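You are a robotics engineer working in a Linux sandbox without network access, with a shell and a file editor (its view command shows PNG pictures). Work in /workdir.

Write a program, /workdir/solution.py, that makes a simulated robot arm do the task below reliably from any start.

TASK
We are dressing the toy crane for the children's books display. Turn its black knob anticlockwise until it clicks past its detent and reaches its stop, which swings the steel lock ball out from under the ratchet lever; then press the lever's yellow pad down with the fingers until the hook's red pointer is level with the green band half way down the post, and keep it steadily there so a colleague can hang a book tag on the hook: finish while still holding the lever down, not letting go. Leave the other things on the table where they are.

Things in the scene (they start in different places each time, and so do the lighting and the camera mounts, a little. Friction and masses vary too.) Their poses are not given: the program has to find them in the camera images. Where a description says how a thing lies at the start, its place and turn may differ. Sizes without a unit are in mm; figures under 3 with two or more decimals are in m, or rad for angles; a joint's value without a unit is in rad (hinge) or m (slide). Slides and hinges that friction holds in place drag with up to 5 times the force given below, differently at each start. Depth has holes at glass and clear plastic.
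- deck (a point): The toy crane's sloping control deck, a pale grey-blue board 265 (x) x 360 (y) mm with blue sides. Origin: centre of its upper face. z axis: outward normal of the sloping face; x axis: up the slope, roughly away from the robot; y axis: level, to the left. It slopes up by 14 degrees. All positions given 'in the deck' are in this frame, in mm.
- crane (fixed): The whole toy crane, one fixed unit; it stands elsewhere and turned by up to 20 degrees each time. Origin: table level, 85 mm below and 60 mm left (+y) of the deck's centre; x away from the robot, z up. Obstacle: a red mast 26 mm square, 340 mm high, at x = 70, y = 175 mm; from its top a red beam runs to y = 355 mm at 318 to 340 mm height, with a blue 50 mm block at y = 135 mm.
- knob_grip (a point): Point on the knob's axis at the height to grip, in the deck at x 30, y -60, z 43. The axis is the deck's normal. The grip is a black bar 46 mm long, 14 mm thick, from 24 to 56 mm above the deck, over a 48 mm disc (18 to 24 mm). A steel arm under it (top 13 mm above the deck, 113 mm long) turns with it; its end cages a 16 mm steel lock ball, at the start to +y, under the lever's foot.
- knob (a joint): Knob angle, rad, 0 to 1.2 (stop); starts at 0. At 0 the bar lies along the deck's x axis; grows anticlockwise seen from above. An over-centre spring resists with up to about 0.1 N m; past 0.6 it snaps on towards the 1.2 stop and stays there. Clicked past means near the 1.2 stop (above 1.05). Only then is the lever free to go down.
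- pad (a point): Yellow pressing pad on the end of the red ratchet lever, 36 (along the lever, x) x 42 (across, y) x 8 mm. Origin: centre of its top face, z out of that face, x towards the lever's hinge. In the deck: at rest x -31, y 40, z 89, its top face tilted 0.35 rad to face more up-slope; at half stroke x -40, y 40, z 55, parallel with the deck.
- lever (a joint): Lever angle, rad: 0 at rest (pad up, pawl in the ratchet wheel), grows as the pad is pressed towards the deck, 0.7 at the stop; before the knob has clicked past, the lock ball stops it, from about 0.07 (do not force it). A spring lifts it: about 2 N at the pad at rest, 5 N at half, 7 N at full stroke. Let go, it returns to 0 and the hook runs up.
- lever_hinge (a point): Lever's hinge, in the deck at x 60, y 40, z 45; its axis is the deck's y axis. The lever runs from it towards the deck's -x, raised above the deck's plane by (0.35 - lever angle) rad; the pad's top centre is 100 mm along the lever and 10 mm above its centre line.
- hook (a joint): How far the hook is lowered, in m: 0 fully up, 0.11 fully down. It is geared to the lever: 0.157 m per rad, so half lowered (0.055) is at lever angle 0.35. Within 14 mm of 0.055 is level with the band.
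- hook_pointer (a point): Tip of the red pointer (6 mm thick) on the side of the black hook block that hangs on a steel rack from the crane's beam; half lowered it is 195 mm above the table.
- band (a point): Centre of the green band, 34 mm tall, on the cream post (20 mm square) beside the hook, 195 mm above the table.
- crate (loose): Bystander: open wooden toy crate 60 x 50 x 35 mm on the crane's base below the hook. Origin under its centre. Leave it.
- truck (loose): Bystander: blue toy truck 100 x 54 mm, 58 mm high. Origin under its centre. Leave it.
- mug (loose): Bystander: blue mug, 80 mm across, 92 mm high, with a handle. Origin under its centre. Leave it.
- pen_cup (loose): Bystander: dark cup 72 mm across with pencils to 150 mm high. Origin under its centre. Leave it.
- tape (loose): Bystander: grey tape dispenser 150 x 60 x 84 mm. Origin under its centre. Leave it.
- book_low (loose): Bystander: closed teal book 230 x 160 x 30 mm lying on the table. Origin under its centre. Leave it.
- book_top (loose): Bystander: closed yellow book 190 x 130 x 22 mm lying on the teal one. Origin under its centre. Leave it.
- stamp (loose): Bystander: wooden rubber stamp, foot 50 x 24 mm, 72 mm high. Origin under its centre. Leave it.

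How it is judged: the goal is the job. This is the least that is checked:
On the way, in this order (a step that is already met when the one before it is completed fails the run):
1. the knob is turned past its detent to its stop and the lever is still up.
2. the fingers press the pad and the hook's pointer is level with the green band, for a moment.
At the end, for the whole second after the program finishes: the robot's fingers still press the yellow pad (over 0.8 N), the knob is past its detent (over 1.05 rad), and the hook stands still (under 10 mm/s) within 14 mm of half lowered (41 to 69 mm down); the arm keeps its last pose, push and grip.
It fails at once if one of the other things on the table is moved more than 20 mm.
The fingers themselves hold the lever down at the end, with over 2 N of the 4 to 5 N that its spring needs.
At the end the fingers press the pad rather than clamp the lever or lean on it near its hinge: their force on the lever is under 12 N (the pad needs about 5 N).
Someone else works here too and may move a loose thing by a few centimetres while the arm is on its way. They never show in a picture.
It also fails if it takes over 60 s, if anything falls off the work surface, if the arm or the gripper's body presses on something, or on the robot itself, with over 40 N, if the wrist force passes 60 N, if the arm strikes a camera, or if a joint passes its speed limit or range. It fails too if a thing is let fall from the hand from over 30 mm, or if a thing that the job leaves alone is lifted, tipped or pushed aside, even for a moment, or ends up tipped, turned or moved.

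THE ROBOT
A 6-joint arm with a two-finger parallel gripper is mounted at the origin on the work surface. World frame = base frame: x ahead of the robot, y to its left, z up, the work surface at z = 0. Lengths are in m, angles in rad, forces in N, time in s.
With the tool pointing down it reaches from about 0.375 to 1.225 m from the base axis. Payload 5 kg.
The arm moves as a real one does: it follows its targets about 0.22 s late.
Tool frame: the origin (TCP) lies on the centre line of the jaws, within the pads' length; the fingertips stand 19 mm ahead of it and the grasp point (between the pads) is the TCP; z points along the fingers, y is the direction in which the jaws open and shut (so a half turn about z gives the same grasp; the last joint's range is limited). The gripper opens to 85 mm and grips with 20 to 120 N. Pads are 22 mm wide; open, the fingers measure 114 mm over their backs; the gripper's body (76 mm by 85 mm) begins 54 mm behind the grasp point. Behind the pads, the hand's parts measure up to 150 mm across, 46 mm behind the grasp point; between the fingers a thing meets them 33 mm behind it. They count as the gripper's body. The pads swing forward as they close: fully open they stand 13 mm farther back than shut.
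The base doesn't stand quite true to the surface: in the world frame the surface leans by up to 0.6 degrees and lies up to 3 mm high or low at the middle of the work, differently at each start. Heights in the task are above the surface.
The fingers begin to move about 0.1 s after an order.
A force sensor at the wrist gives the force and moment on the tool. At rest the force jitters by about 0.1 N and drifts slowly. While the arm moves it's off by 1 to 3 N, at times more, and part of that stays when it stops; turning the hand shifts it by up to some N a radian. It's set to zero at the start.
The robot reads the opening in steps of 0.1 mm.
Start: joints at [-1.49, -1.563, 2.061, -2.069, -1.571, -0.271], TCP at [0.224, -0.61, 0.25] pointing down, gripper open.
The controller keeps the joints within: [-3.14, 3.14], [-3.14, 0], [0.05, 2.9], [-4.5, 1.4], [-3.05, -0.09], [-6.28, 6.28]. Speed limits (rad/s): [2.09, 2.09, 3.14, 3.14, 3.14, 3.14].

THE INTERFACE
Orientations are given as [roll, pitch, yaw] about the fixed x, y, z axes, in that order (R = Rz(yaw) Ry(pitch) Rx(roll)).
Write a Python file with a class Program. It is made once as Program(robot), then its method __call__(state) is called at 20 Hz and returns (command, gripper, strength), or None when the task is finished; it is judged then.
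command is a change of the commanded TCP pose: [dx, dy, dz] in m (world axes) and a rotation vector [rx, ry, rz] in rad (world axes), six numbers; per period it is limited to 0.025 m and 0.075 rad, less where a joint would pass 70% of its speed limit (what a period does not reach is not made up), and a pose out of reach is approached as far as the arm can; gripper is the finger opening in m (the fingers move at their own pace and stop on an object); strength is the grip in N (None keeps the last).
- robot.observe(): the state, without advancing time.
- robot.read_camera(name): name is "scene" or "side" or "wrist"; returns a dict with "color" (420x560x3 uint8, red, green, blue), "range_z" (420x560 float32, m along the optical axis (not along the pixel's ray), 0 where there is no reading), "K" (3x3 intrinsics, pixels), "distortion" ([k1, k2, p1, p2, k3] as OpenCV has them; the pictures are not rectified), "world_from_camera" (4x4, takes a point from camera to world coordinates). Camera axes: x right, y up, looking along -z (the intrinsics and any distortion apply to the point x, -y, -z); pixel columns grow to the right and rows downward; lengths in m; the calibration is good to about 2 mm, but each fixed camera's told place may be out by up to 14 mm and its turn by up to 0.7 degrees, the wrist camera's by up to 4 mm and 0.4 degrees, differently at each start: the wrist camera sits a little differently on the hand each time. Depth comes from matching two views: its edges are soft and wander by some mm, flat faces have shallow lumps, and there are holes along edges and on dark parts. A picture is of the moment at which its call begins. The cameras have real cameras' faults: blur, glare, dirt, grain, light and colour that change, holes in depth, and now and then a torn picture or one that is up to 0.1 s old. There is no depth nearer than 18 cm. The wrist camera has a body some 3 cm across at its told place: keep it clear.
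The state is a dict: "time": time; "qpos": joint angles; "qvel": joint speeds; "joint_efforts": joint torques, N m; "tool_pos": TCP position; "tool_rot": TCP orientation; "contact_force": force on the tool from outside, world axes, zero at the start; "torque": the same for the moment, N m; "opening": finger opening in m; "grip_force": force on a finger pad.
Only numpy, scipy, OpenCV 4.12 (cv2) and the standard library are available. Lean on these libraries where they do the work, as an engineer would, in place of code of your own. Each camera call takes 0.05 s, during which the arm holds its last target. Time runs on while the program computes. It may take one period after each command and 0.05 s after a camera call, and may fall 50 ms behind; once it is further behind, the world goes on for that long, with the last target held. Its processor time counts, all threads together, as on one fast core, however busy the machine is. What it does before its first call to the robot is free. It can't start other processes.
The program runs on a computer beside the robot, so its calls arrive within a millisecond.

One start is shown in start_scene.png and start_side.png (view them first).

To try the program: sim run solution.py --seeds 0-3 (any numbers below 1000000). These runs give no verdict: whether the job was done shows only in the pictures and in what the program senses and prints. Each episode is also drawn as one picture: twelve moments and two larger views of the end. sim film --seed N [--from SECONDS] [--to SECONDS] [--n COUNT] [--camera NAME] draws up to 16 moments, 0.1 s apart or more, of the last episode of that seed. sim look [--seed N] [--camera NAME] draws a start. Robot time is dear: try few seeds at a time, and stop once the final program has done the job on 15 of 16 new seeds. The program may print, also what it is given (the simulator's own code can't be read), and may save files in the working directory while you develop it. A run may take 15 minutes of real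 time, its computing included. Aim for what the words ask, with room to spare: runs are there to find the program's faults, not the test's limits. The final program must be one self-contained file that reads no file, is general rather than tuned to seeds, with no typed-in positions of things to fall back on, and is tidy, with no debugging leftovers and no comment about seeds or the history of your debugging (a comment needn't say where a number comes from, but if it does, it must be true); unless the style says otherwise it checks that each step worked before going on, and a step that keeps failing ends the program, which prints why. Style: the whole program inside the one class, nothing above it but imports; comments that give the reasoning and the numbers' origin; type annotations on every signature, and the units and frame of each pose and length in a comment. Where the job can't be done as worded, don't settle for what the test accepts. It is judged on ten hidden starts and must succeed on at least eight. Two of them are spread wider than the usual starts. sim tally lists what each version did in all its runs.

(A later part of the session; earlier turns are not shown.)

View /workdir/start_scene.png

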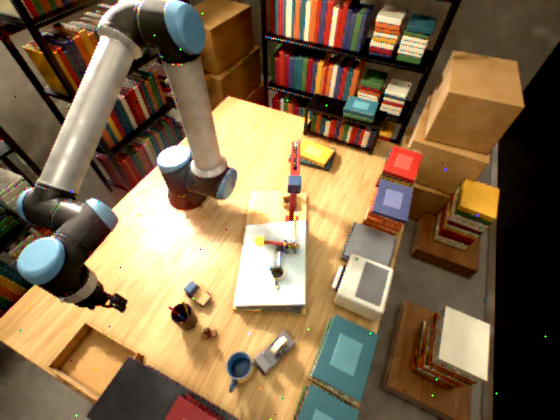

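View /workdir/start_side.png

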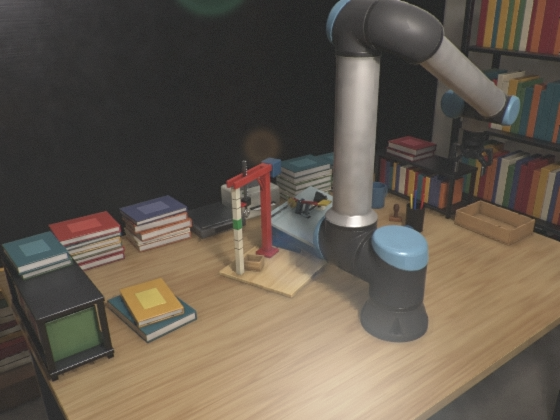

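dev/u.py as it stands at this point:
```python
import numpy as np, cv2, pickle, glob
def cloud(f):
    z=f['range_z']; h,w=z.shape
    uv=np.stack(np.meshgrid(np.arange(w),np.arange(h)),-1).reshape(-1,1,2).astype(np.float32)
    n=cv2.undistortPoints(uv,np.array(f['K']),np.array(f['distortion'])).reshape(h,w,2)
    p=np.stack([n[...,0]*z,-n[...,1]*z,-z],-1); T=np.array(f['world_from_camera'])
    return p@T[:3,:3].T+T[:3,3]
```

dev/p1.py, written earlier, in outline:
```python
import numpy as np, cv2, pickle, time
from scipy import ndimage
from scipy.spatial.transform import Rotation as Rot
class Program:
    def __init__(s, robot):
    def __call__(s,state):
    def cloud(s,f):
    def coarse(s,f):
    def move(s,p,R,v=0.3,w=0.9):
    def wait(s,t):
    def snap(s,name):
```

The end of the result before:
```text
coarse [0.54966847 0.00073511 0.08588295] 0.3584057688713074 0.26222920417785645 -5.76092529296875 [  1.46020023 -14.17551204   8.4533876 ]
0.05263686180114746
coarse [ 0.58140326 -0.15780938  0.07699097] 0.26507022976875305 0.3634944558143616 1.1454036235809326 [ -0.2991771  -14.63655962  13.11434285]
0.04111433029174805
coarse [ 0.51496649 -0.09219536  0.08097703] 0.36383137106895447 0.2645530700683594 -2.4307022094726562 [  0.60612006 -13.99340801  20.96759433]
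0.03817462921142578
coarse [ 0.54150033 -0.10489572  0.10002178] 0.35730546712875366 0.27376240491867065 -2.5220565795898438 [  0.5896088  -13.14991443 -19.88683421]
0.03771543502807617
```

```bash
cd /workdir; sim run dev/p1.py --seeds 1-3; cd dev; cat > v1.py <<'E'
from u import *
rows=[]
for p in sorted(glob.glob('look_*.pkl')):
    d=pickle.load(open(p,'rb')); c,R=d['deck']; a=[];b=[]
    for n in ('high','low','knob'):
        f=d[n][0]; P=(cloud(f)-c)@R
        h=cv2.applyColorMap(np.clip(P[...,2]/0.12*255+50,0,255).astype(np.uint8),cv2.COLORMAP_TURBO); h[f['range_z']==0]=0
        a.append(f['color'][...,::-1]); b.append(h)
    rows+= [np.hstack(a),np.hstack(b)]
cv2.imwrite('a.png',np.vstack(rows[:4]));cv2.imwrite('b.png',np.vstack(rows[4:]+[np.hstack([pickle.load(open(p,'rb'))['knob_side']['color'][...,::-1] for p in sorted(glob.glob('look_*.pkl'))])]))
E
python3 v1.py
```

View /workdir/dev/a.png

View /workdir/dev/b.png

```text
seed 1: ran (9.1 s)
  peaks (forces smoothed over 0.04 s; joint_speed as a share of its limit): {'wrist_N': 1.38, 'joint_speed': 0.26}
  printed:
    coarse [ 0.5145129  -0.0921031   0.08116808] 0.3658014237880707 0.264182984828949 -1.8012161254882812 [  0.44779591 -13.95657364  21.48704256]
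    high 4.55 [-0.0148461  -0.02137379 -0.01092244] [ 0.73849773  6.39340339 -0.06050106] [-0.51079928 -1.84031792  1.98252479 -1.71297052 -1.57081308 -0.88576843]
    low 6.3 [-0.00325545  0.02016358  0.04596148] [0.02643219 6.00013893 0.92207517] [-0.74729865 -1.93874992  2.38467753 -2.11683684 -1.34833719 -1.11208484]
    knob 7.6 [-0.06608494  0.0326728   0.02786046] [-0.12391944  6.12551107  1.07695397] [-0.70958385 -1.78004874  2.34737416 -2.24665352 -1.352171   -1.07363762]
seed 2: ran (9.55 s)
  peaks (forces smoothed over 0.04 s; joint_speed as a share of its limit): {'wrist_N': 1.36, 'joint_speed': 0.28}
  printed:
    coarse [ 5.49401644e-01 -4.36084386e-04  8.56029255e-02] 0.35861238837242126 0.2628757655620575 -5.28558349609375 [  1.33648009 -14.15014678   8.60022023]
    high 5.0 [-0.0334248  -0.02451383  0.01539191] [-0.3810872   1.9901247  -0.01654125] [-0.33900732 -1.79957886  1.95265333 -1.72389389 -1.57079494 -0.48907799]
    low 6.75 [ 0.00373608 -0.0024173   0.06517944] [-0.60125076  1.9447299   0.36074842] [-0.50461905 -1.9328231   2.39334363 -2.21452434 -1.40270376 -0.64215516]
    knob 8.05 [-0.06284534  0.01925728  0.03867499] [-0.70137373  1.87580597  0.37886739] [-0.52006334 -1.78845297  2.36465862 -2.32765862 -1.399885   -0.65753349]
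seed 3: ran (9.1 s)
  peaks (forces smoothed over 0.04 s; joint_speed as a share of its limit): {'wrist_N': 1.35, 'joint_speed': 0.25}
  printed:
    coarse [ 0.582997   -0.1586607   0.07739511] 0.26330262422561646 0.36256474256515503 2.586333990097046 [ -0.67633059 -14.64492435  14.66289889]
    high 4.5 [-0.02940328 -0.02063532 -0.03563319] [-2.08472192 -0.14694963 -0.19492442] [-0.55656811 -1.69404381  1.86729426 -1.74401391 -1.57079118 -0.81239328]
    low 6.3 [ 0.00542661 -0.00549356  0.05259857] [-1.84956396 -0.0571687  -0.11523833] [-0.74357469 -1.7783285   2.30065993 -2.24351211 -1.36311861 -0.98223546]
    knob 7.6 [-0.0679922   0.04632981  0.0203787 ] [-2.01728866 -0.08625717 -0.25418346] [-0.72352656 -1.63640393  2.24808373 -2.33701302 -1.36608839 -0.96202227]
seed 1 drawn, picture: /workdir/pics/film_7_1.png
seed 2 drawn, picture: /workdir/pics/film_7_2.png
seed 3 drawn, picture: /workdir/pics/film_7_3.png
3 run
```

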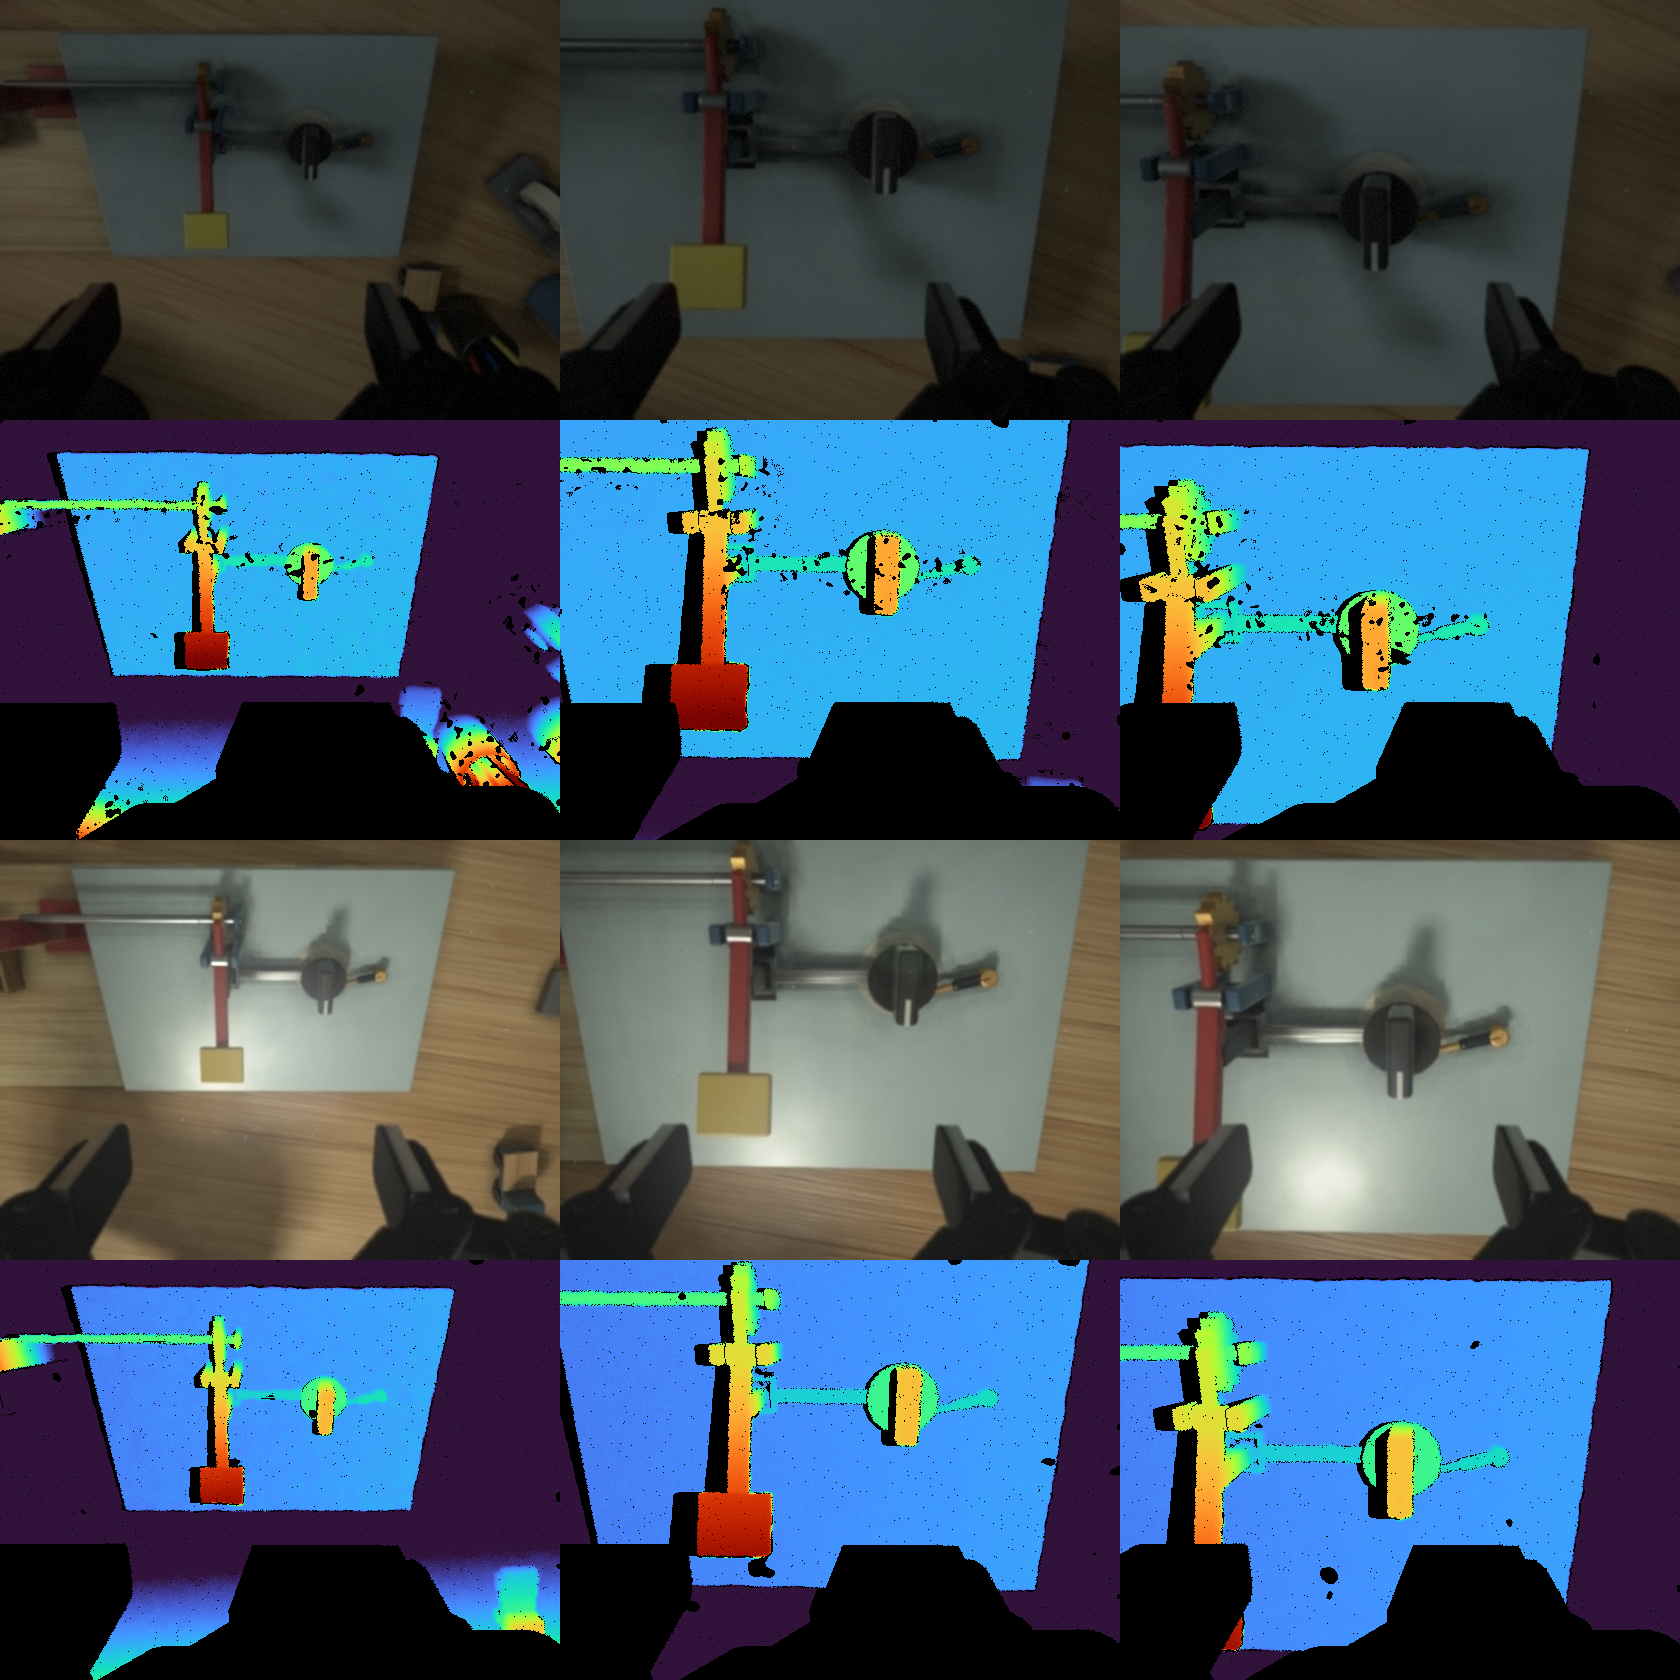

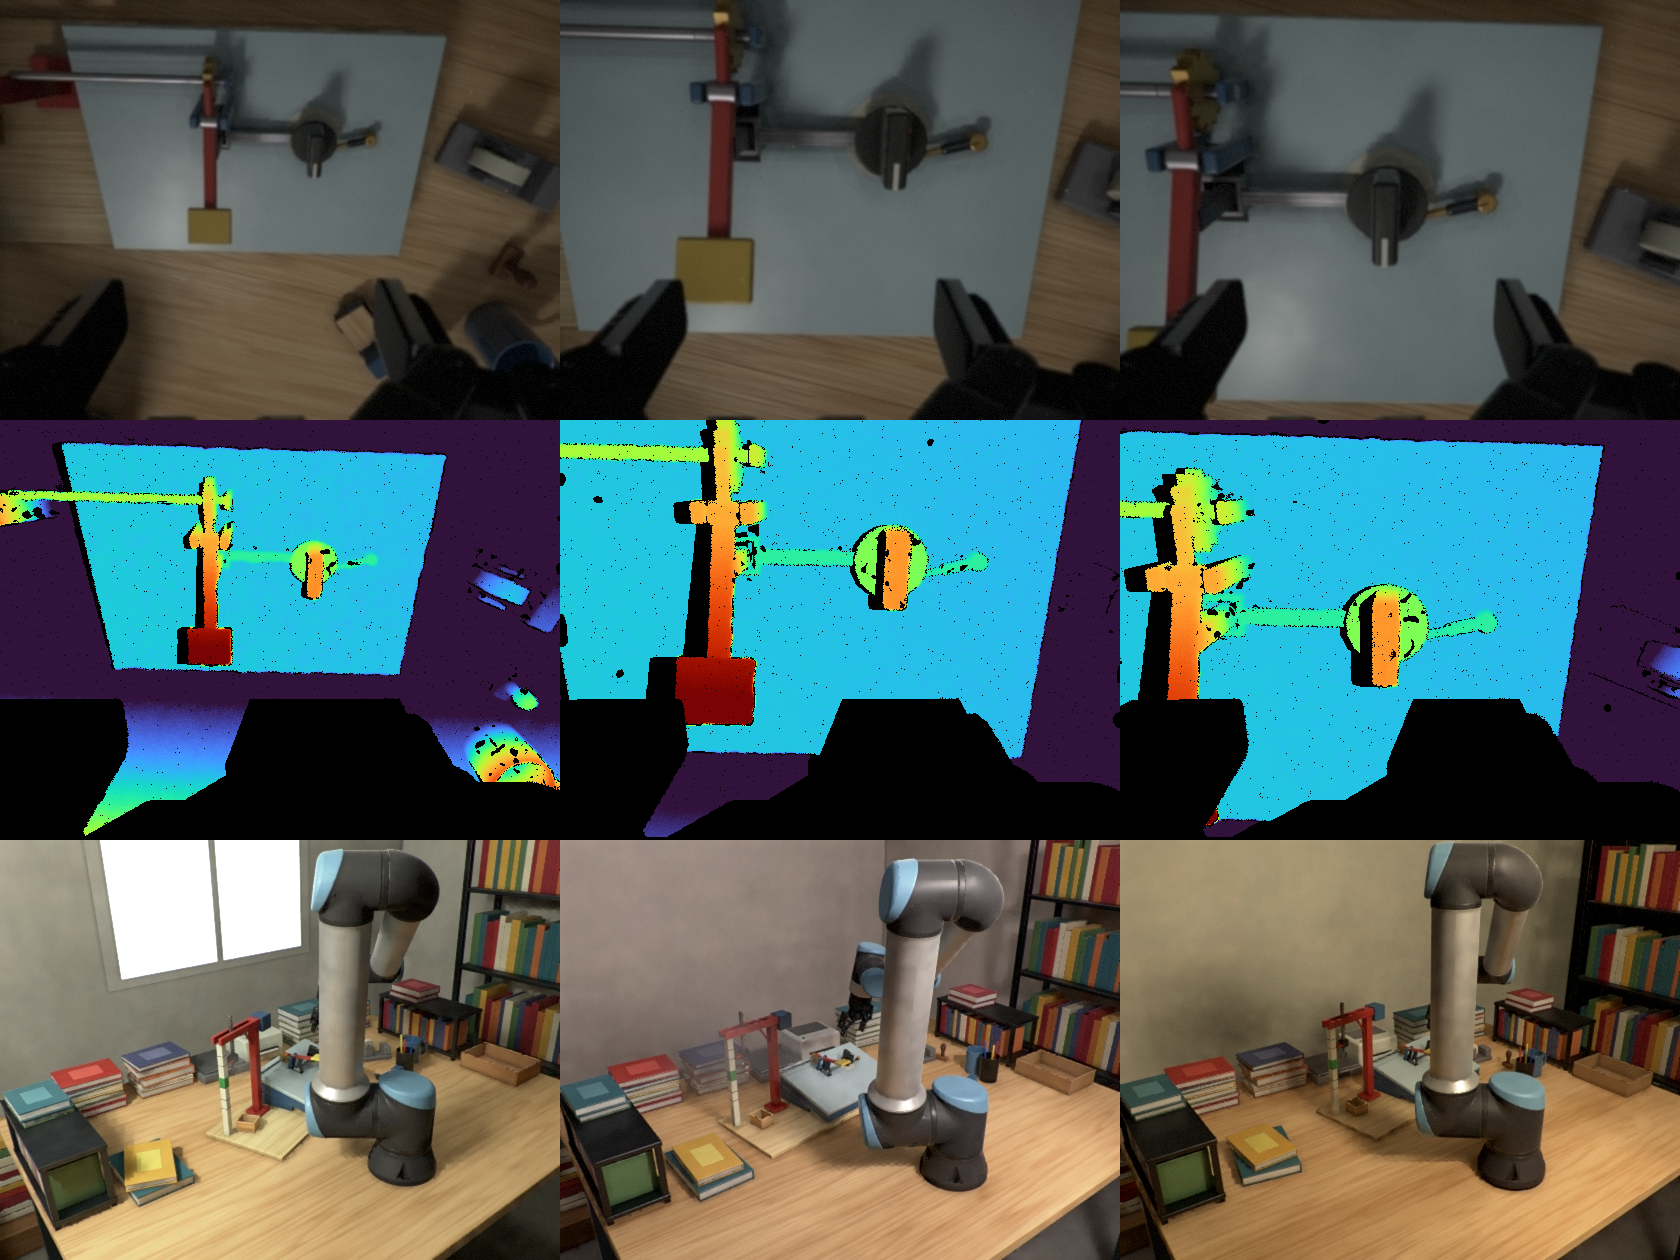

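```bash
cd /workdir/dev; cat > v2.py <<'E'
from p1 import *
import glob
np.set_printoptions(precision=1,suppress=True)
s=Program.__new__(Program)
for p in sorted(glob.glob('look_*.pkl')):
    d=pickle.load(open(p,'rb')); print(p)
    for f in d['high']: c,D=s.coarse(f)
    R=D.as_matrix()
    for n in ('high','low','knob'):
      for f in d[n][:2]:
        P=((s.cloud(f)-c)@R).reshape(-1,3)*1e3
        on=P[(abs(P[:,2])<6)&(abs(P[:,0])<125)&(abs(P[:,1])<170)]
        k=P[(np.hypot(P[:,0]-30,P[:,1]+60)<35)&(P[:,2]>50)&(P[:,2]<65)]
        (cx,cy),(w,h),a=cv2.minAreaRect(k[:,:2].astype(np.float32))
        lo,hi=np.percentile(k[:,:2],[2,98],axis=0)
        v=np.linalg.svd(k[:,:2]-k[:,:2].mean(0),full_matrices=False)[2][0]
        pl=(P-[-31,40,89])@Rot.from_euler('y',0.35).as_matrix()
        q=pl[(abs(pl[:,0])<25)&(abs(pl[:,1])<30)&(abs(pl[:,2])<5)]
        print(n,'deck z %.1f'%np.median(on[:,2]),'knob',len(k),k.mean(0),(lo+hi)/2,hi-lo,np.array([cx,cy,w,h,a]),'%.3f'%np.arctan(v[1]/v[0]),'pad',len(q),np.median(q,0) if len(q) else '')
E
python3 v2.py
```

```text
look_5145.pkl
coarse [ 0.5 -0.1  0.1] 0.3615867793560028 0.2685081362724304 -1.1147842407226562 [  0.3 -13.4  21. ]
coarse [ 0.5 -0.1  0.1] 0.3610701858997345 0.2676548361778259 -1.0025177001953125 [  0.2 -13.4  21.1]
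coarse [ 0.5 -0.1  0.1] 0.36084216833114624 0.26825079321861267 -1.079986572265625 [  0.3 -13.4  21.1]
high deck z 0.0 knob 523 [ 33.1 -58.4  55. ] [ 32.7 -58.8] [43.1 12. ] [ 32.3 -59.2  13.4  46.8  89.2] 0.017 pad 1474 [3.6 1.1 0. ]
high deck z -0.0 knob 509 [ 34.  -58.9  54.9] [ 32.5 -59.1] [43.  12.7] [ 31.4 -59.6  46.6  14.4   1.1] -0.035 pad 1502 [ 3.4  0.7 -0. ]
low deck z -0.4 knob 1599 [ 32.5 -59.6  55. ] [ 31.7 -59.6] [42.6 13. ] [ 31.2 -60.   45.7  14.4   0.2] 0.005 pad 4686 [ 3.  -1.4 -0.4]
low deck z -0.4 knob 1534 [ 32.9 -59.5  55. ] [ 31.7 -59.5] [43. 13.] [ 31.  -59.9  14.3  46.   89.6] -0.015 pad 4694 [ 2.9 -1.5 -0.4]
knob deck z -0.2 knob 1937 [ 33.3 -59.8  55.2] [ 32.8 -59.8] [42.5 12.6] [ 31.2 -59.9  13.8  46.9  89.6] -0.006 pad 89 [-12.1 -19.9  -1.7]
knob deck z -0.2 knob 1887 [ 34.  -60.   55.2] [ 32.6 -59.8] [42.9 12.8] [ 31.5 -59.9  13.9  46.9  89.8] 0.019 pad 91 [-12.4 -20.2  -1.4]
look_5494.pkl
coarse [ 0.5 -0.   0.1] 0.360805481672287 0.26754850149154663 -0.7891921997070312 [  0.2 -14.1   8.3]
coarse [ 0.5 -0.   0.1] 0.359652042388916 0.26740652322769165 -0.8659820556640625 [  0.2 -14.1   8.2]
coarse [ 0.5 -0.   0.1] 0.36082974076271057 0.2674698233604431 -0.9119491577148438 [  0.2 -14.1   8.3]
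high deck z -0.0 knob 576 [ 33.4 -58.6  55. ] [ 32.2 -58.9] [41.9 12.5] [ 31.4 -59.2  14.2  44.4  88.3] -0.018 pad 1470 [ 3.6  0.3 -0.3]
high deck z -0.0 knob 579 [ 33.2 -58.7  55. ] [ 32. -59.] [41.9 12.6] [ 30.3 -58.9  13.7  47.   88.6] -0.030 pad 1462 [ 3.   0.4 -0.2]
low deck z -1.2 knob 1654 [ 31.8 -58.5  54. ] [ 31.4 -58.8] [42.1 12.8] [ 30.8 -59.   14.   45.4  89.6] -0.008 pad 4445 [ 2.2  0.2 -1.4]
low deck z -1.2 knob 1686 [ 31.8 -58.6  54. ] [ 31.3 -58.8] [42.2 13. ] [ 30.7 -59.   45.3  14.3   0.1] -0.007 pad 4400 [ 2.   0.4 -1.4]
knob deck z -1.4 knob 1969 [ 32.7 -58.7  53.9] [ 32.  -58.7] [42.5 12.4] [ 30.9 -58.8  13.   46.5  89.6] -0.007 pad 262 [ -9.2 -18.9  -2. ]
knob deck z -1.4 knob 1962 [ 32.8 -58.8  53.9] [ 32.1 -58.7] [42.3 12.4] [ 31.  -58.8  45.8  13.5   0.6] 0.001 pad 245 [ -9.3 -18.6  -2.1]
look_5829.pkl
coarse [ 0.6 -0.2  0.1] 0.36064207553863525 0.2677500247955322 -0.7602996826171875 [  0.2 -14.5  13. ]
coarse [ 0.6 -0.2  0.1] 0.3600005507469177 0.26733827590942383 -0.7015914916992188 [  0.2 -14.4  13.1]
coarse [ 0.6 -0.2  0.1] 0.35919684171676636 0.268303781747818 -0.667236328125 [  0.2 -14.4  13.1]
high deck z 0.0 knob 589 [ 33.  -58.5  55.1] [ 32.4 -58.7] [42.4 12.7] [ 30.8 -59.   47.5  14.1   0.9] -0.005 pad 1449 [ 3.6  0.8 -0.2]
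high deck z 0.0 knob 552 [ 33.5 -58.3  54.8] [ 31.9 -58.7] [43.3 12.4] [ 30.  -58.8  13.2  48.4  89.2] -0.020 pad 1461 [ 3.6  0.9 -0.3]
low deck z -0.5 knob 1712 [ 32.3 -59.1  54.7] [ 31.6 -59.3] [42.4 12.8] [ 30.9 -59.8  14.3  45.4  89.4] -0.013 pad 4794 [ 2.6 -1.3 -0.8]
low deck z -0.5 knob 1689 [ 32.  -59.   54.7] [ 31.2 -59.4] [42.4 13. ] [ 30.5 -59.5  14.3  46.1  89.3] 0.004 pad 4795 [ 2.7 -1.4 -0.7]
knob deck z -0.4 knob 2118 [ 33.  -59.7  55. ] [ 32.  -59.7] [42.8 12.7] [ 30.3 -60.   47.4  13.5   0.2] -0.000 pad 46 [-12.6 -20.6  -2.2]
knob deck z -0.4 knob 2038 [ 32.7 -59.6  55. ] [ 32.  -59.7] [42.8 12.6] [ 30.6 -60.   47.4  13.5   0.1] -0.004 pad 39 [-12.8 -20.5  -2.4]
```

```bash
cd /workdir; cat > solution.py <<'E'
from typing import Any, Generator, Iterator, Optional

import cv2
import numpy as np
from scipy import ndimage
from scipy.spatial.transform import Rotation


class Program:
    """Unlock the toy crane with its knob, then hold its lever at half stroke.

    Everything to be touched has a known place on the deck, so the program finds
    the deck (in depth only, as the light varies too much to trust colour) and
    works in the deck's frame. The job is a generator that yields one command a
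    period; a step that cannot be done raises RuntimeError with the reason.

    Units are m, rad, N and s throughout. Frames are the task's: "world",
    "deck" and "tool".
    """

    PERIOD = 0.05  # s, the 20 Hz call rate
    TRIES = 3  # attempts at a step before giving up

    # Geometry from the task description.
    DECK_SIZE = np.array([0.265, 0.360])  # m, along deck x and y
    DECK_SLOPE = np.radians(14.0)  # rad
    KNOB_TOP = np.array([0.030, -0.060, 0.056])  # m, deck: top of the bar, on the axis
    BAR_THICKNESS = 0.014  # m
    ARM_TOP = 0.013  # m, deck z of the steel arm that turns with the knob
    KNOB_STOP = 1.2  # rad
    HINGE = np.array([0.060, 0.040, 0.045])  # m, deck
    HINGE_TO_PAD = np.array([-0.100, 0.0, 0.010])  # m, deck axes, at half stroke
    HALF_STROKE = 0.35  # rad of lever, where the pointer is level with the band
    FINGERTIP = 0.019  # m, tool z of the shut fingertips

    # The tool's turn in a frame whose z is "up": fingers down, jaws along y, and
    # the camera on the +x side, which keeps the last joint near its start.
    FINGERS_DOWN = Rotation.from_euler("x", np.pi)
    # m, world z of the TCP in transit: 0.11 m of air between the fingertips and
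    # the 0.34 m mast, and high enough for the wrist camera to take in the deck.
    TRAVEL_HEIGHT = 0.47
    # m, deck, TCP: the knob and its arm are in view clear of the fingers, and
    # farther from the camera than the 0.18 m at which depth begins.
    KNOB_VIEW = np.array([0.0, -0.050, 0.180])
    # m, deck, TCP: 7 mm above the task's grip point, where the fingertips would
    # just graze the disc; this leaves room for the camera's 4 mm error.
    KNOB_GRIP = np.array([0.030, -0.060, 0.050])
    WIDE = 0.085  # m, full opening: the fingers hide least from the camera
    AJAR = 0.040  # m, 13 mm to spare each side of the bar, yet clear of the lever
    GRIP = 20.0  # N, the lightest; across 22 mm pads it is ample for 0.1 N m

    def __init__(self, robot: Any) -> None:
        self.robot = robot
        self.state = robot.observe()
        self.opening = self.WIDE
        # The commanded TCP pose (m, world), of which commands are the changes.
        self.position = np.array(self.state["tool_pos"])
        self.rotation = Rotation.from_euler("xyz", self.state["tool_rot"])
        # The deck's pose (m, world), set by find_deck.
        self.deck_position = np.zeros(3)
        self.deck_rotation = Rotation.identity()
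        self.commands = self.job()

    def __call__(self, state: dict) -> Optional[tuple[np.ndarray, float, float]]:
        self.state = state
        try:
            command = next(self.commands, None)
        except RuntimeError as reason:
            print(f"Gave up at {state['time']:.1f} s: {reason}")
            return None
        return None if command is None else (command, self.opening, self.GRIP)

    # ----------------------------------------------------------------- the job

    def job(self) -> Iterator[np.ndarray]:
        yield from self.find_deck()
        yield from self.unlock()
        yield from self.hold_lever()

    def find_deck(self) -> Iterator[np.ndarray]:
        """Find the deck roughly with the scene camera, then well from the wrist."""
        # The scene camera may be out by some 30 mm at the deck and need only
        # show most of it; the wrist camera must show its whole outline.
        for _ in range(self.TRIES):
            if self.fit_deck(self.points("scene"), size_tolerance=0.08):
                break
            yield from self.wait(0.3)
        else:
            raise RuntimeError("the scene camera shows no sloping deck")

        yield from self.move(np.r_[self.position[:2], self.TRAVEL_HEIGHT], self.rotation)
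        for attempt in range(self.TRIES):
            heading = Rotation.from_euler("z", self.deck_rotation.as_euler("xyz")[2])
            # The camera looks back at the fingers, so 35 mm beyond the deck's
            # centre puts the deck mid-way between them and the picture's top.
            # Each further try is 50 mm higher, for a wider view.
            above = self.deck_position + heading.apply([0.035, -0.020, 0.0])
            above[2] = self.TRAVEL_HEIGHT + 0.05 * attempt
            yield from self.move(above, heading * self.FINGERS_DOWN)
            yield from self.settle()
            if self.fit_deck(self.points("wrist"), size_tolerance=0.010):
                return
        raise RuntimeError("the wrist camera does not show the deck's whole outline")

    def unlock(self) -> Iterator[np.ndarray]:
        """Turn the knob until, let go, it is seen to rest at its stop."""
        angle = yield from self.look_at_knob()
        for _ in range(self.TRIES):
            yield from self.turn_knob(angle)
            angle = yield from self.look_at_knob()
            # Half way between the stop and the 1.05 rad that counts as clicked.
            if angle > 1.125:
                print(f"Knob rests at {angle:.2f} rad.")
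                return
        raise RuntimeError(f"the knob stays at {angle:.2f} rad, short of its stop")

    def look_at_knob(self) -> Generator[np.ndarray, None, float]:
        """Go to the viewing pose and return the knob's angle (rad)."""
        self.opening = self.WIDE
        yield from self.move(*self.knob_pose(self.KNOB_VIEW, 0.0))
        yield from self.settle()
        for _ in range(self.TRIES):
            angle = self.fit_knob(self.points("wrist"))
            if angle is not None:
                return angle
            yield from self.wait(0.3)
        raise RuntimeError("the knob is not seen at its place on the deck")

    def turn_knob(self, start: float) -> Iterator[np.ndarray]:
        """One try: grip the bar lying at `start` (rad), turn it, let go, back off.

        A try that goes wrong is only broken off; the caller looks at the result.
        """
        clear = np.array([0.0, 0.0, 0.045])  # m, deck: fingertips 20 mm over the bar
        self.opening = self.AJAR
        yield from self.move(*self.knob_pose(self.KNOB_GRIP + clear, start))
        yield from self.settle()
        free_force, free_torque = yield from self.mean_wrench()
        for command in self.move(*self.knob_pose(self.KNOB_GRIP, start), speed=0.04):
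            yield command
            # Well above the 3 N by which the sensor errs in motion.
            if np.linalg.norm(self.state["contact_force"] - free_force) > 10.0:
                print("The fingers met something on the way down to the knob.")
                break
        else:
            yield from self.settle()
            yield from self.grip_and_turn(start)
        self.opening = self.AJAR
        yield from self.wait(0.6)
        yield from self.move(self.position + self.deck_rotation.apply(clear), self.rotation)

    def grip_and_turn(self, start: float) -> Iterator[np.ndarray]:
        """Close on the bar and turn it from `start` (rad) to its stop."""
        axis = self.deck_rotation.apply([0.0, 0.0, 1.0])  # world
        free_force, free_torque = yield from self.mean_wrench()
        self.opening = 0.0
        for _ in range(round(1.2 / self.PERIOD)):
            yield self.step(self.position + self.give_way(free_force), self.rotation)
        if abs(self.state["opening"] - self.BAR_THICKNESS) > 0.005:
            print(f"The jaws closed to {self.state['opening']:.4f} m, not on the bar.")
            return
        gripped = self.rotation
        turn = self.KNOB_STOP - start
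        for share in self.ramp(3.0):
            turned = Rotation.from_rotvec(axis * turn * share) * gripped
            yield self.step(self.position + self.give_way(free_force), turned)
            # Five times the detent's 0.1 N m can only be the stop, or a jam.
            if (free_torque - self.state["torque"]) @ axis > 0.5:
                break
        yield from self.wait(0.3)

    def give_way(self, free_force: np.ndarray) -> np.ndarray:
        """This period's shift (m, world) that eases the hand onto the knob's axis.

        The axis is known only to the wrist camera's 4 mm and the knob is rigid,
        so the hand drifts with any load beyond `free_force` (N, world).
        """
        load = self.state["contact_force"] - free_force
        size = np.linalg.norm(load)
        # Below 3 N it may be the sensor's error; above, 0.4 mm/s per N, which is
        # slow enough not to swing with the arm's 0.22 s lag.
        speed = min(0.0004 * max(size - 3.0, 0.0), 0.010)
        return load / max(size, 1e-9) * speed * self.PERIOD

    def hold_lever(self) -> Iterator[np.ndarray]:
        """Press the pad to half stroke with the shut fingertips and stay there."""
        self.opening = 0.0
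        yield from self.move(*self.pad_pose(0.0, 0.040))
        yield from self.move(*self.pad_pose(0.0, 0.010))
        yield from self.settle()
        free_force, _ = yield from self.mean_wrench()
        yield from self.move(*self.pad_pose(0.0, 0.0), speed=0.008)
        for share in self.ramp(4.0):
            yield self.step(*self.pad_pose(self.HALF_STROKE * share, 0.0))
            if np.linalg.norm(self.state["contact_force"] - free_force) > 15.0:
                raise RuntimeError("blocked")
        yield from self.wait(1.5)
        force, _ = yield from self.mean_wrench()
        print("hold", self.deck_rotation.inv().apply(force - free_force))

    # ------------------------------------------------------------------- poses

    def world_pose(self, position: np.ndarray, lean: Rotation) -> tuple[np.ndarray, Rotation]:
        """The world pose of a TCP at `position` (m, deck), turned by `lean` (deck
        axes) from pointing straight into the deck."""
        return (self.deck_position + self.deck_rotation.apply(position),
                self.deck_rotation * lean * self.FINGERS_DOWN)

    def knob_pose(self, position: np.ndarray, angle: float) -> tuple[np.ndarray, Rotation]:
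        """TCP pose (m, world) at `position` (m, deck), square to the bar at `angle` (rad)."""
        return self.world_pose(position, Rotation.from_euler("z", angle))

    def pad_pose(self, angle: float, gap: float) -> tuple[np.ndarray, Rotation]:
        """TCP pose (m, world) with the fingertips `gap` (m) over the pad's centre
        at lever `angle` (rad). The hand swings with the lever about its hinge, so
        the fingertips stay flat on the pad and do not rub along it."""
        swing = Rotation.from_euler("y", self.HALF_STROKE - angle)
        reach = self.HINGE_TO_PAD + [0.0, 0.0, self.FINGERTIP + gap]
        return self.world_pose(self.HINGE + swing.apply(reach), swing)

    # ------------------------------------------------------------------ seeing

    def points(self, camera: str) -> np.ndarray:
        """A camera's depth as rows x columns x 3 points (m, world), NaN at holes.

        The arm must be still: three pictures are merged, which fills most holes
        and outvotes a torn one.
        """
        shots = [self.robot.read_camera(camera) for _ in range(3)]
        depths = np.sort([shot["range_z"] for shot in shots], axis=0)
        depth = np.where(depths[1] > 0, depths[1], depths[2])
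        depth[depth <= 0] = np.nan
        shot = shots[-1]
        pixels = np.indices(depth.shape, dtype=np.float32)[::-1].reshape(2, -1).T
        rays = cv2.undistortPoints(np.ascontiguousarray(pixels)[:, None],
                                   np.array(shot["K"]), np.array(shot["distortion"]))
        rays = rays.reshape(*depth.shape, 2)
        local = np.dstack([rays[..., 0] * depth, -rays[..., 1] * depth, -depth])
        pose = np.array(shot["world_from_camera"])
        return local @ pose[:3, :3].T + pose[:3, 3]

    def fit_deck(self, points: np.ndarray, size_tolerance: float) -> bool:
        """Set the deck's pose from `points` (m, world), if they show a board of
        its slope and, to within `size_tolerance` (m), its size."""
        # The face lies 0.085 +- 0.032 m high, ahead of the robot and in its
        # reach; 25 mm more each way allows for the scene camera's error.
        radius = np.hypot(points[..., 0], points[..., 1])
        likely = ((np.abs(points[..., 2] - 0.085) < 0.057) & (points[..., 0] > 0)
                  & (radius > 0.25) & (radius < 1.25))
        candidates = points[likely]
        if len(candidates) < 1000:
            return False

        # Of all 9 mm slabs at the deck's slope, take the one with most points.
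        # The crane turns up to 20 degrees; the search covers twice that.
        most = 0
        for heading in np.radians(np.arange(-40, 41, 4)):
            up = Rotation.from_euler("yz", [-self.DECK_SLOPE, heading]).apply([0, 0, 1])
            counts, edges = np.histogram(candidates @ up, bins=400, range=(-0.6, 0.6))
            counts = np.convolve(counts, np.ones(3), "same")
            if counts.max() > most:
                most, normal, level = counts.max(), up, edges[counts.argmax()] + 0.0015
        if most == 0:
            return False

        # Refit to the slab's largest patch, shedding the thin strips where it
        # cuts through other things.
        for _ in range(3):
            in_slab = likely & (np.abs(points @ normal - level) < 0.006)
            patches = cv2.morphologyEx(in_slab.astype(np.uint8), cv2.MORPH_CLOSE, np.ones((3, 3)))
            patches = cv2.morphologyEx(patches, cv2.MORPH_OPEN, np.ones((5, 5)))
            labels, count = ndimage.label(patches)
            if count == 0:
                return False
            face = points[in_slab & (labels == 1 + np.bincount(labels.ravel())[1:].argmax())]
            centre = face.mean(axis=0)
            normal = np.linalg.svd(face - centre, full_matrices=False)[2][2]
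            normal *= np.sign(normal[2])
            level = centre @ normal
        if abs(np.arccos(normal[2]) - self.DECK_SLOPE) > np.radians(3.0):
            return False

        # The slope tells which way x points; the outline gives centre and turn.
        across = np.cross(normal, [0.0, 0.0, 1.0])
        across /= np.linalg.norm(across)
        plane = Rotation.from_matrix(np.c_[np.cross(across, normal), across, normal])
        flat = plane.inv().apply(face - centre)[:, :2].astype(np.float32)
        middle, _, degrees = cv2.minAreaRect(flat)
        rotation = plane * Rotation.from_euler("z", (degrees + 45) % 90 - 45, degrees=True)
        size = np.ptp(rotation.inv().apply(face)[:, :2], axis=0)
        if np.abs(size - self.DECK_SIZE).max() > size_tolerance:
            return False
        self.deck_position = centre + plane.apply([*middle, 0.0])
        self.deck_rotation = rotation
        return True

    def fit_knob(self, points: np.ndarray) -> Optional[float]:
        """The knob's angle (rad) in `points` (m, world), or None if it is not there."""
        points = points[np.isfinite(points[..., 2])]
        local = self.deck_rotation.inv().apply(points - self.deck_position)  # deck
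        offset = local[:, :2] - self.KNOB_TOP[:2]
        radius = np.linalg.norm(offset, axis=1)
        bar = offset[(radius < 0.030) & (np.abs(local[:, 2] - self.KNOB_TOP[2]) < 0.005)]
        # The arm is taken between the disc and the ball's cage, on its own side.
        arm = offset[(radius > 0.035) & (radius < 0.080) & (offset[:, 1] > 0)
                     & (np.abs(local[:, 2] - self.ARM_TOP) < 0.005)]
        if len(bar) < 200:  # some 1600 points when all of its top has depth
            return None
        # Both lie on lines through the axis, the arm's a quarter turn ahead.
        # Distances from a line count up to 12 mm, so strays do not pull it.
        line = np.vstack([bar, np.c_[arm[:, 1], -arm[:, 0]]])
        angles = np.arange(-0.2, self.KNOB_STOP + 0.2, 0.005)
        distances = line @ np.array([-np.sin(angles), np.cos(angles)])
        return float(angles[np.minimum(distances ** 2, 0.012 ** 2).sum(axis=0).argmin()])

    # ------------------------------------------------------------------ moving

    def step(self, position: np.ndarray, rotation: Rotation) -> np.ndarray:
        """The command that takes the commanded TCP pose to this one (m, world)."""
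        command = np.r_[position - self.position, (rotation * self.rotation.inv()).as_rotvec()]
        self.position, self.rotation = position, rotation
        return command

    def ramp(self, duration: float) -> np.ndarray:
        """Shares rising to 1 over `duration` (s), one a period, gently at both ends."""
        time = np.linspace(0.0, 1.0, int(np.ceil(duration / self.PERIOD)) + 1)[1:]
        return time * time * (3.0 - 2.0 * time)

    def move(self, position: np.ndarray, rotation: Rotation,
             speed: float = 0.25) -> Iterator[np.ndarray]:
        """Go straight to a TCP pose (m, world), at up to `speed` (m/s) and 0.9 rad/s.

        That is well inside the limits on a command, so none gets cut short.
        """
        start, start_rotation = self.position, self.rotation
        turn = (rotation * start_rotation.inv()).as_rotvec()
        steady = max(np.linalg.norm(position - start) / speed, np.linalg.norm(turn) / 0.9, 0.3)
        for share in self.ramp(1.5 * steady):  # the ramp peaks at 1.5 times its mean
            yield self.step(start + share * (position - start),
                            Rotation.from_rotvec(share * turn) * start_rotation)

    def wait(self, duration: float) -> Iterator[np.ndarray]:
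        """Hold the commanded pose for `duration` (s)."""
        for _ in range(round(duration / self.PERIOD)):
            yield np.zeros(6)

    def settle(self) -> Iterator[np.ndarray]:
        """Let the arm catch up, and check that it got within 1 mm and 0.005 rad."""
        for _ in range(self.TRIES):
            yield from self.wait(0.5)  # over twice the arm's lag
            actual = Rotation.from_euler("xyz", self.state["tool_rot"])
            if (np.linalg.norm(self.state["tool_pos"] - self.position) < 0.001
                    and (actual * self.rotation.inv()).magnitude() < 0.005):
                return
        raise RuntimeError(f"the arm does not reach {np.round(self.position, 3)} m")

    def mean_wrench(self) -> Generator[np.ndarray, None, tuple[np.ndarray, np.ndarray]]:
        """Hold still and return the mean force (N) and moment (N m), world axes.

        The sensor's zero shifts with every move, so loads are always measured
        from such a reading taken just before.
        """
        readings = []
        for command in self.wait(0.3):
            yield command
            readings.append([self.state["contact_force"], self.state["torque"]])
        force, torque = np.mean(readings, axis=0)
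        return force, torque
E
cat > dev/wrap.txt <<'E'

import pickle, sys
Base=Program
class Program(Base):
    def __init__(s,r):
        s.rows=[]; s.extra={}; super().__init__(r)
    def fit_deck(s,p,size_tolerance):
        r=super().fit_deck(p,size_tolerance); print('deck',r,s.deck_position.round(4),s.deck_rotation.as_euler('xyz',degrees=True).round(1)); return r
    def fit_knob(s,p):
        r=super().fit_knob(p); print('knob',r,'t',s.state['time']); s.extra.setdefault('knob',[]).append(p.astype(np.float32)); return r
    def __call__(s,st):
        out=super().__call__(st)
        g=s.commands; names=[]
        while g is not None and hasattr(g,'gi_code'): names.append(g.gi_code.co_name); g=g.gi_yieldfrom
        s.rows.append(dict(st,phase='/'.join(names[1:]),cmd=s.position.copy()))
        if out is None:
            s.extra['side']=[s.robot.read_camera('side') for i in range(4)]; s.extra['wrist']=s.robot.read_camera('wrist'); s.extra['scene']=s.robot.read_camera('scene')
            n='%d_%d'%(s.deck_position[0]*1e3,s.deck_position[1]*1e3); print('log',n)
            pickle.dump(dict(rows=s.rows,c=s.deck_position,R=s.deck_rotation.as_matrix(),**s.extra),open('/workdir/dev/log_%s.pkl'%n,'wb'))
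        return out
E
cat > dev/tr.py <<'E'
import pickle,sys,numpy as np
from scipy.spatial.transform import Rotation as Rot
np.set_printoptions(precision=1,suppress=True,linewidth=200,sign=' ',floatmode='fixed')
d=pickle.load(open(sys.argv[1],'rb')); c,R=d['c'],d['R']; k=int(sys.argv[2])
for r in d['rows'][::k]:
    if not any(w in r['phase'] for w in sys.argv[3:]): continue
    M=R.T@Rot.from_euler('xyz',r['tool_rot']).as_matrix()
    print('%.2f'%r['time'],r['phase'][-22:],(r['tool_pos']-c)@R*1e3,'err',(r['tool_pos']-r['cmd'])@R*1e3,'yaw %.2f pit %.3f'%(np.arctan2(M[1,0],M[0,0]),np.arcsin(-M[2,0])),'F',r['contact_force']@R,'Tz %.2f'%(r['torque']@R)[2],'o %.1f g %.0f'%(r['opening']*1e3,r['grip_force']))
E
cat solution.py dev/wrap.txt > dev/w.py; sim run dev/w.py --seeds 0-1
```

```text
seed 0: ran (30.9 s)
  peaks (forces smoothed over 0.04 s; joint_speed as a share of its limit): {'wrist_N': 46.41, 'joint_speed': 0.28}
  printed:
    deck True [ 0.5432 -0.1064  0.1003] [  0.7 -13.1 -19.7]
    deck True [ 0.5466 -0.1012  0.0883] [  0.7 -13.8 -20. ]
    knob -0.024999999999999856 t 7.55
    knob 1.2100000000000013 t 19.6
    Knob rests at 1.21 rad.
    hold [-4.4856915  -1.64229858  2.38245343]
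    log 546_-101
seed 1: ran (31.1 s)
  peaks (forces smoothed over 0.04 s; joint_speed as a share of its limit): {'wrist_N': 47.79, 'joint_speed': 0.3}
  printed:
    deck True [ 0.5141 -0.0912  0.081 ] [  0.7 -14.1  20.6]
    deck True [ 0.5053 -0.0897  0.0841] [  0.3 -13.4  21.1]
    knob -0.02999999999999986 t 7.75
    knob 1.2050000000000012 t 19.8
    Knob rests at 1.21 rad.
    hold [-1.01546139  1.6266964   5.66977443]
    log 505_-89
seed 0 drawn, picture: /workdir/pics/film_9_0.png
seed 1 drawn, picture: /workdir/pics/film_9_1.png
2 run
```

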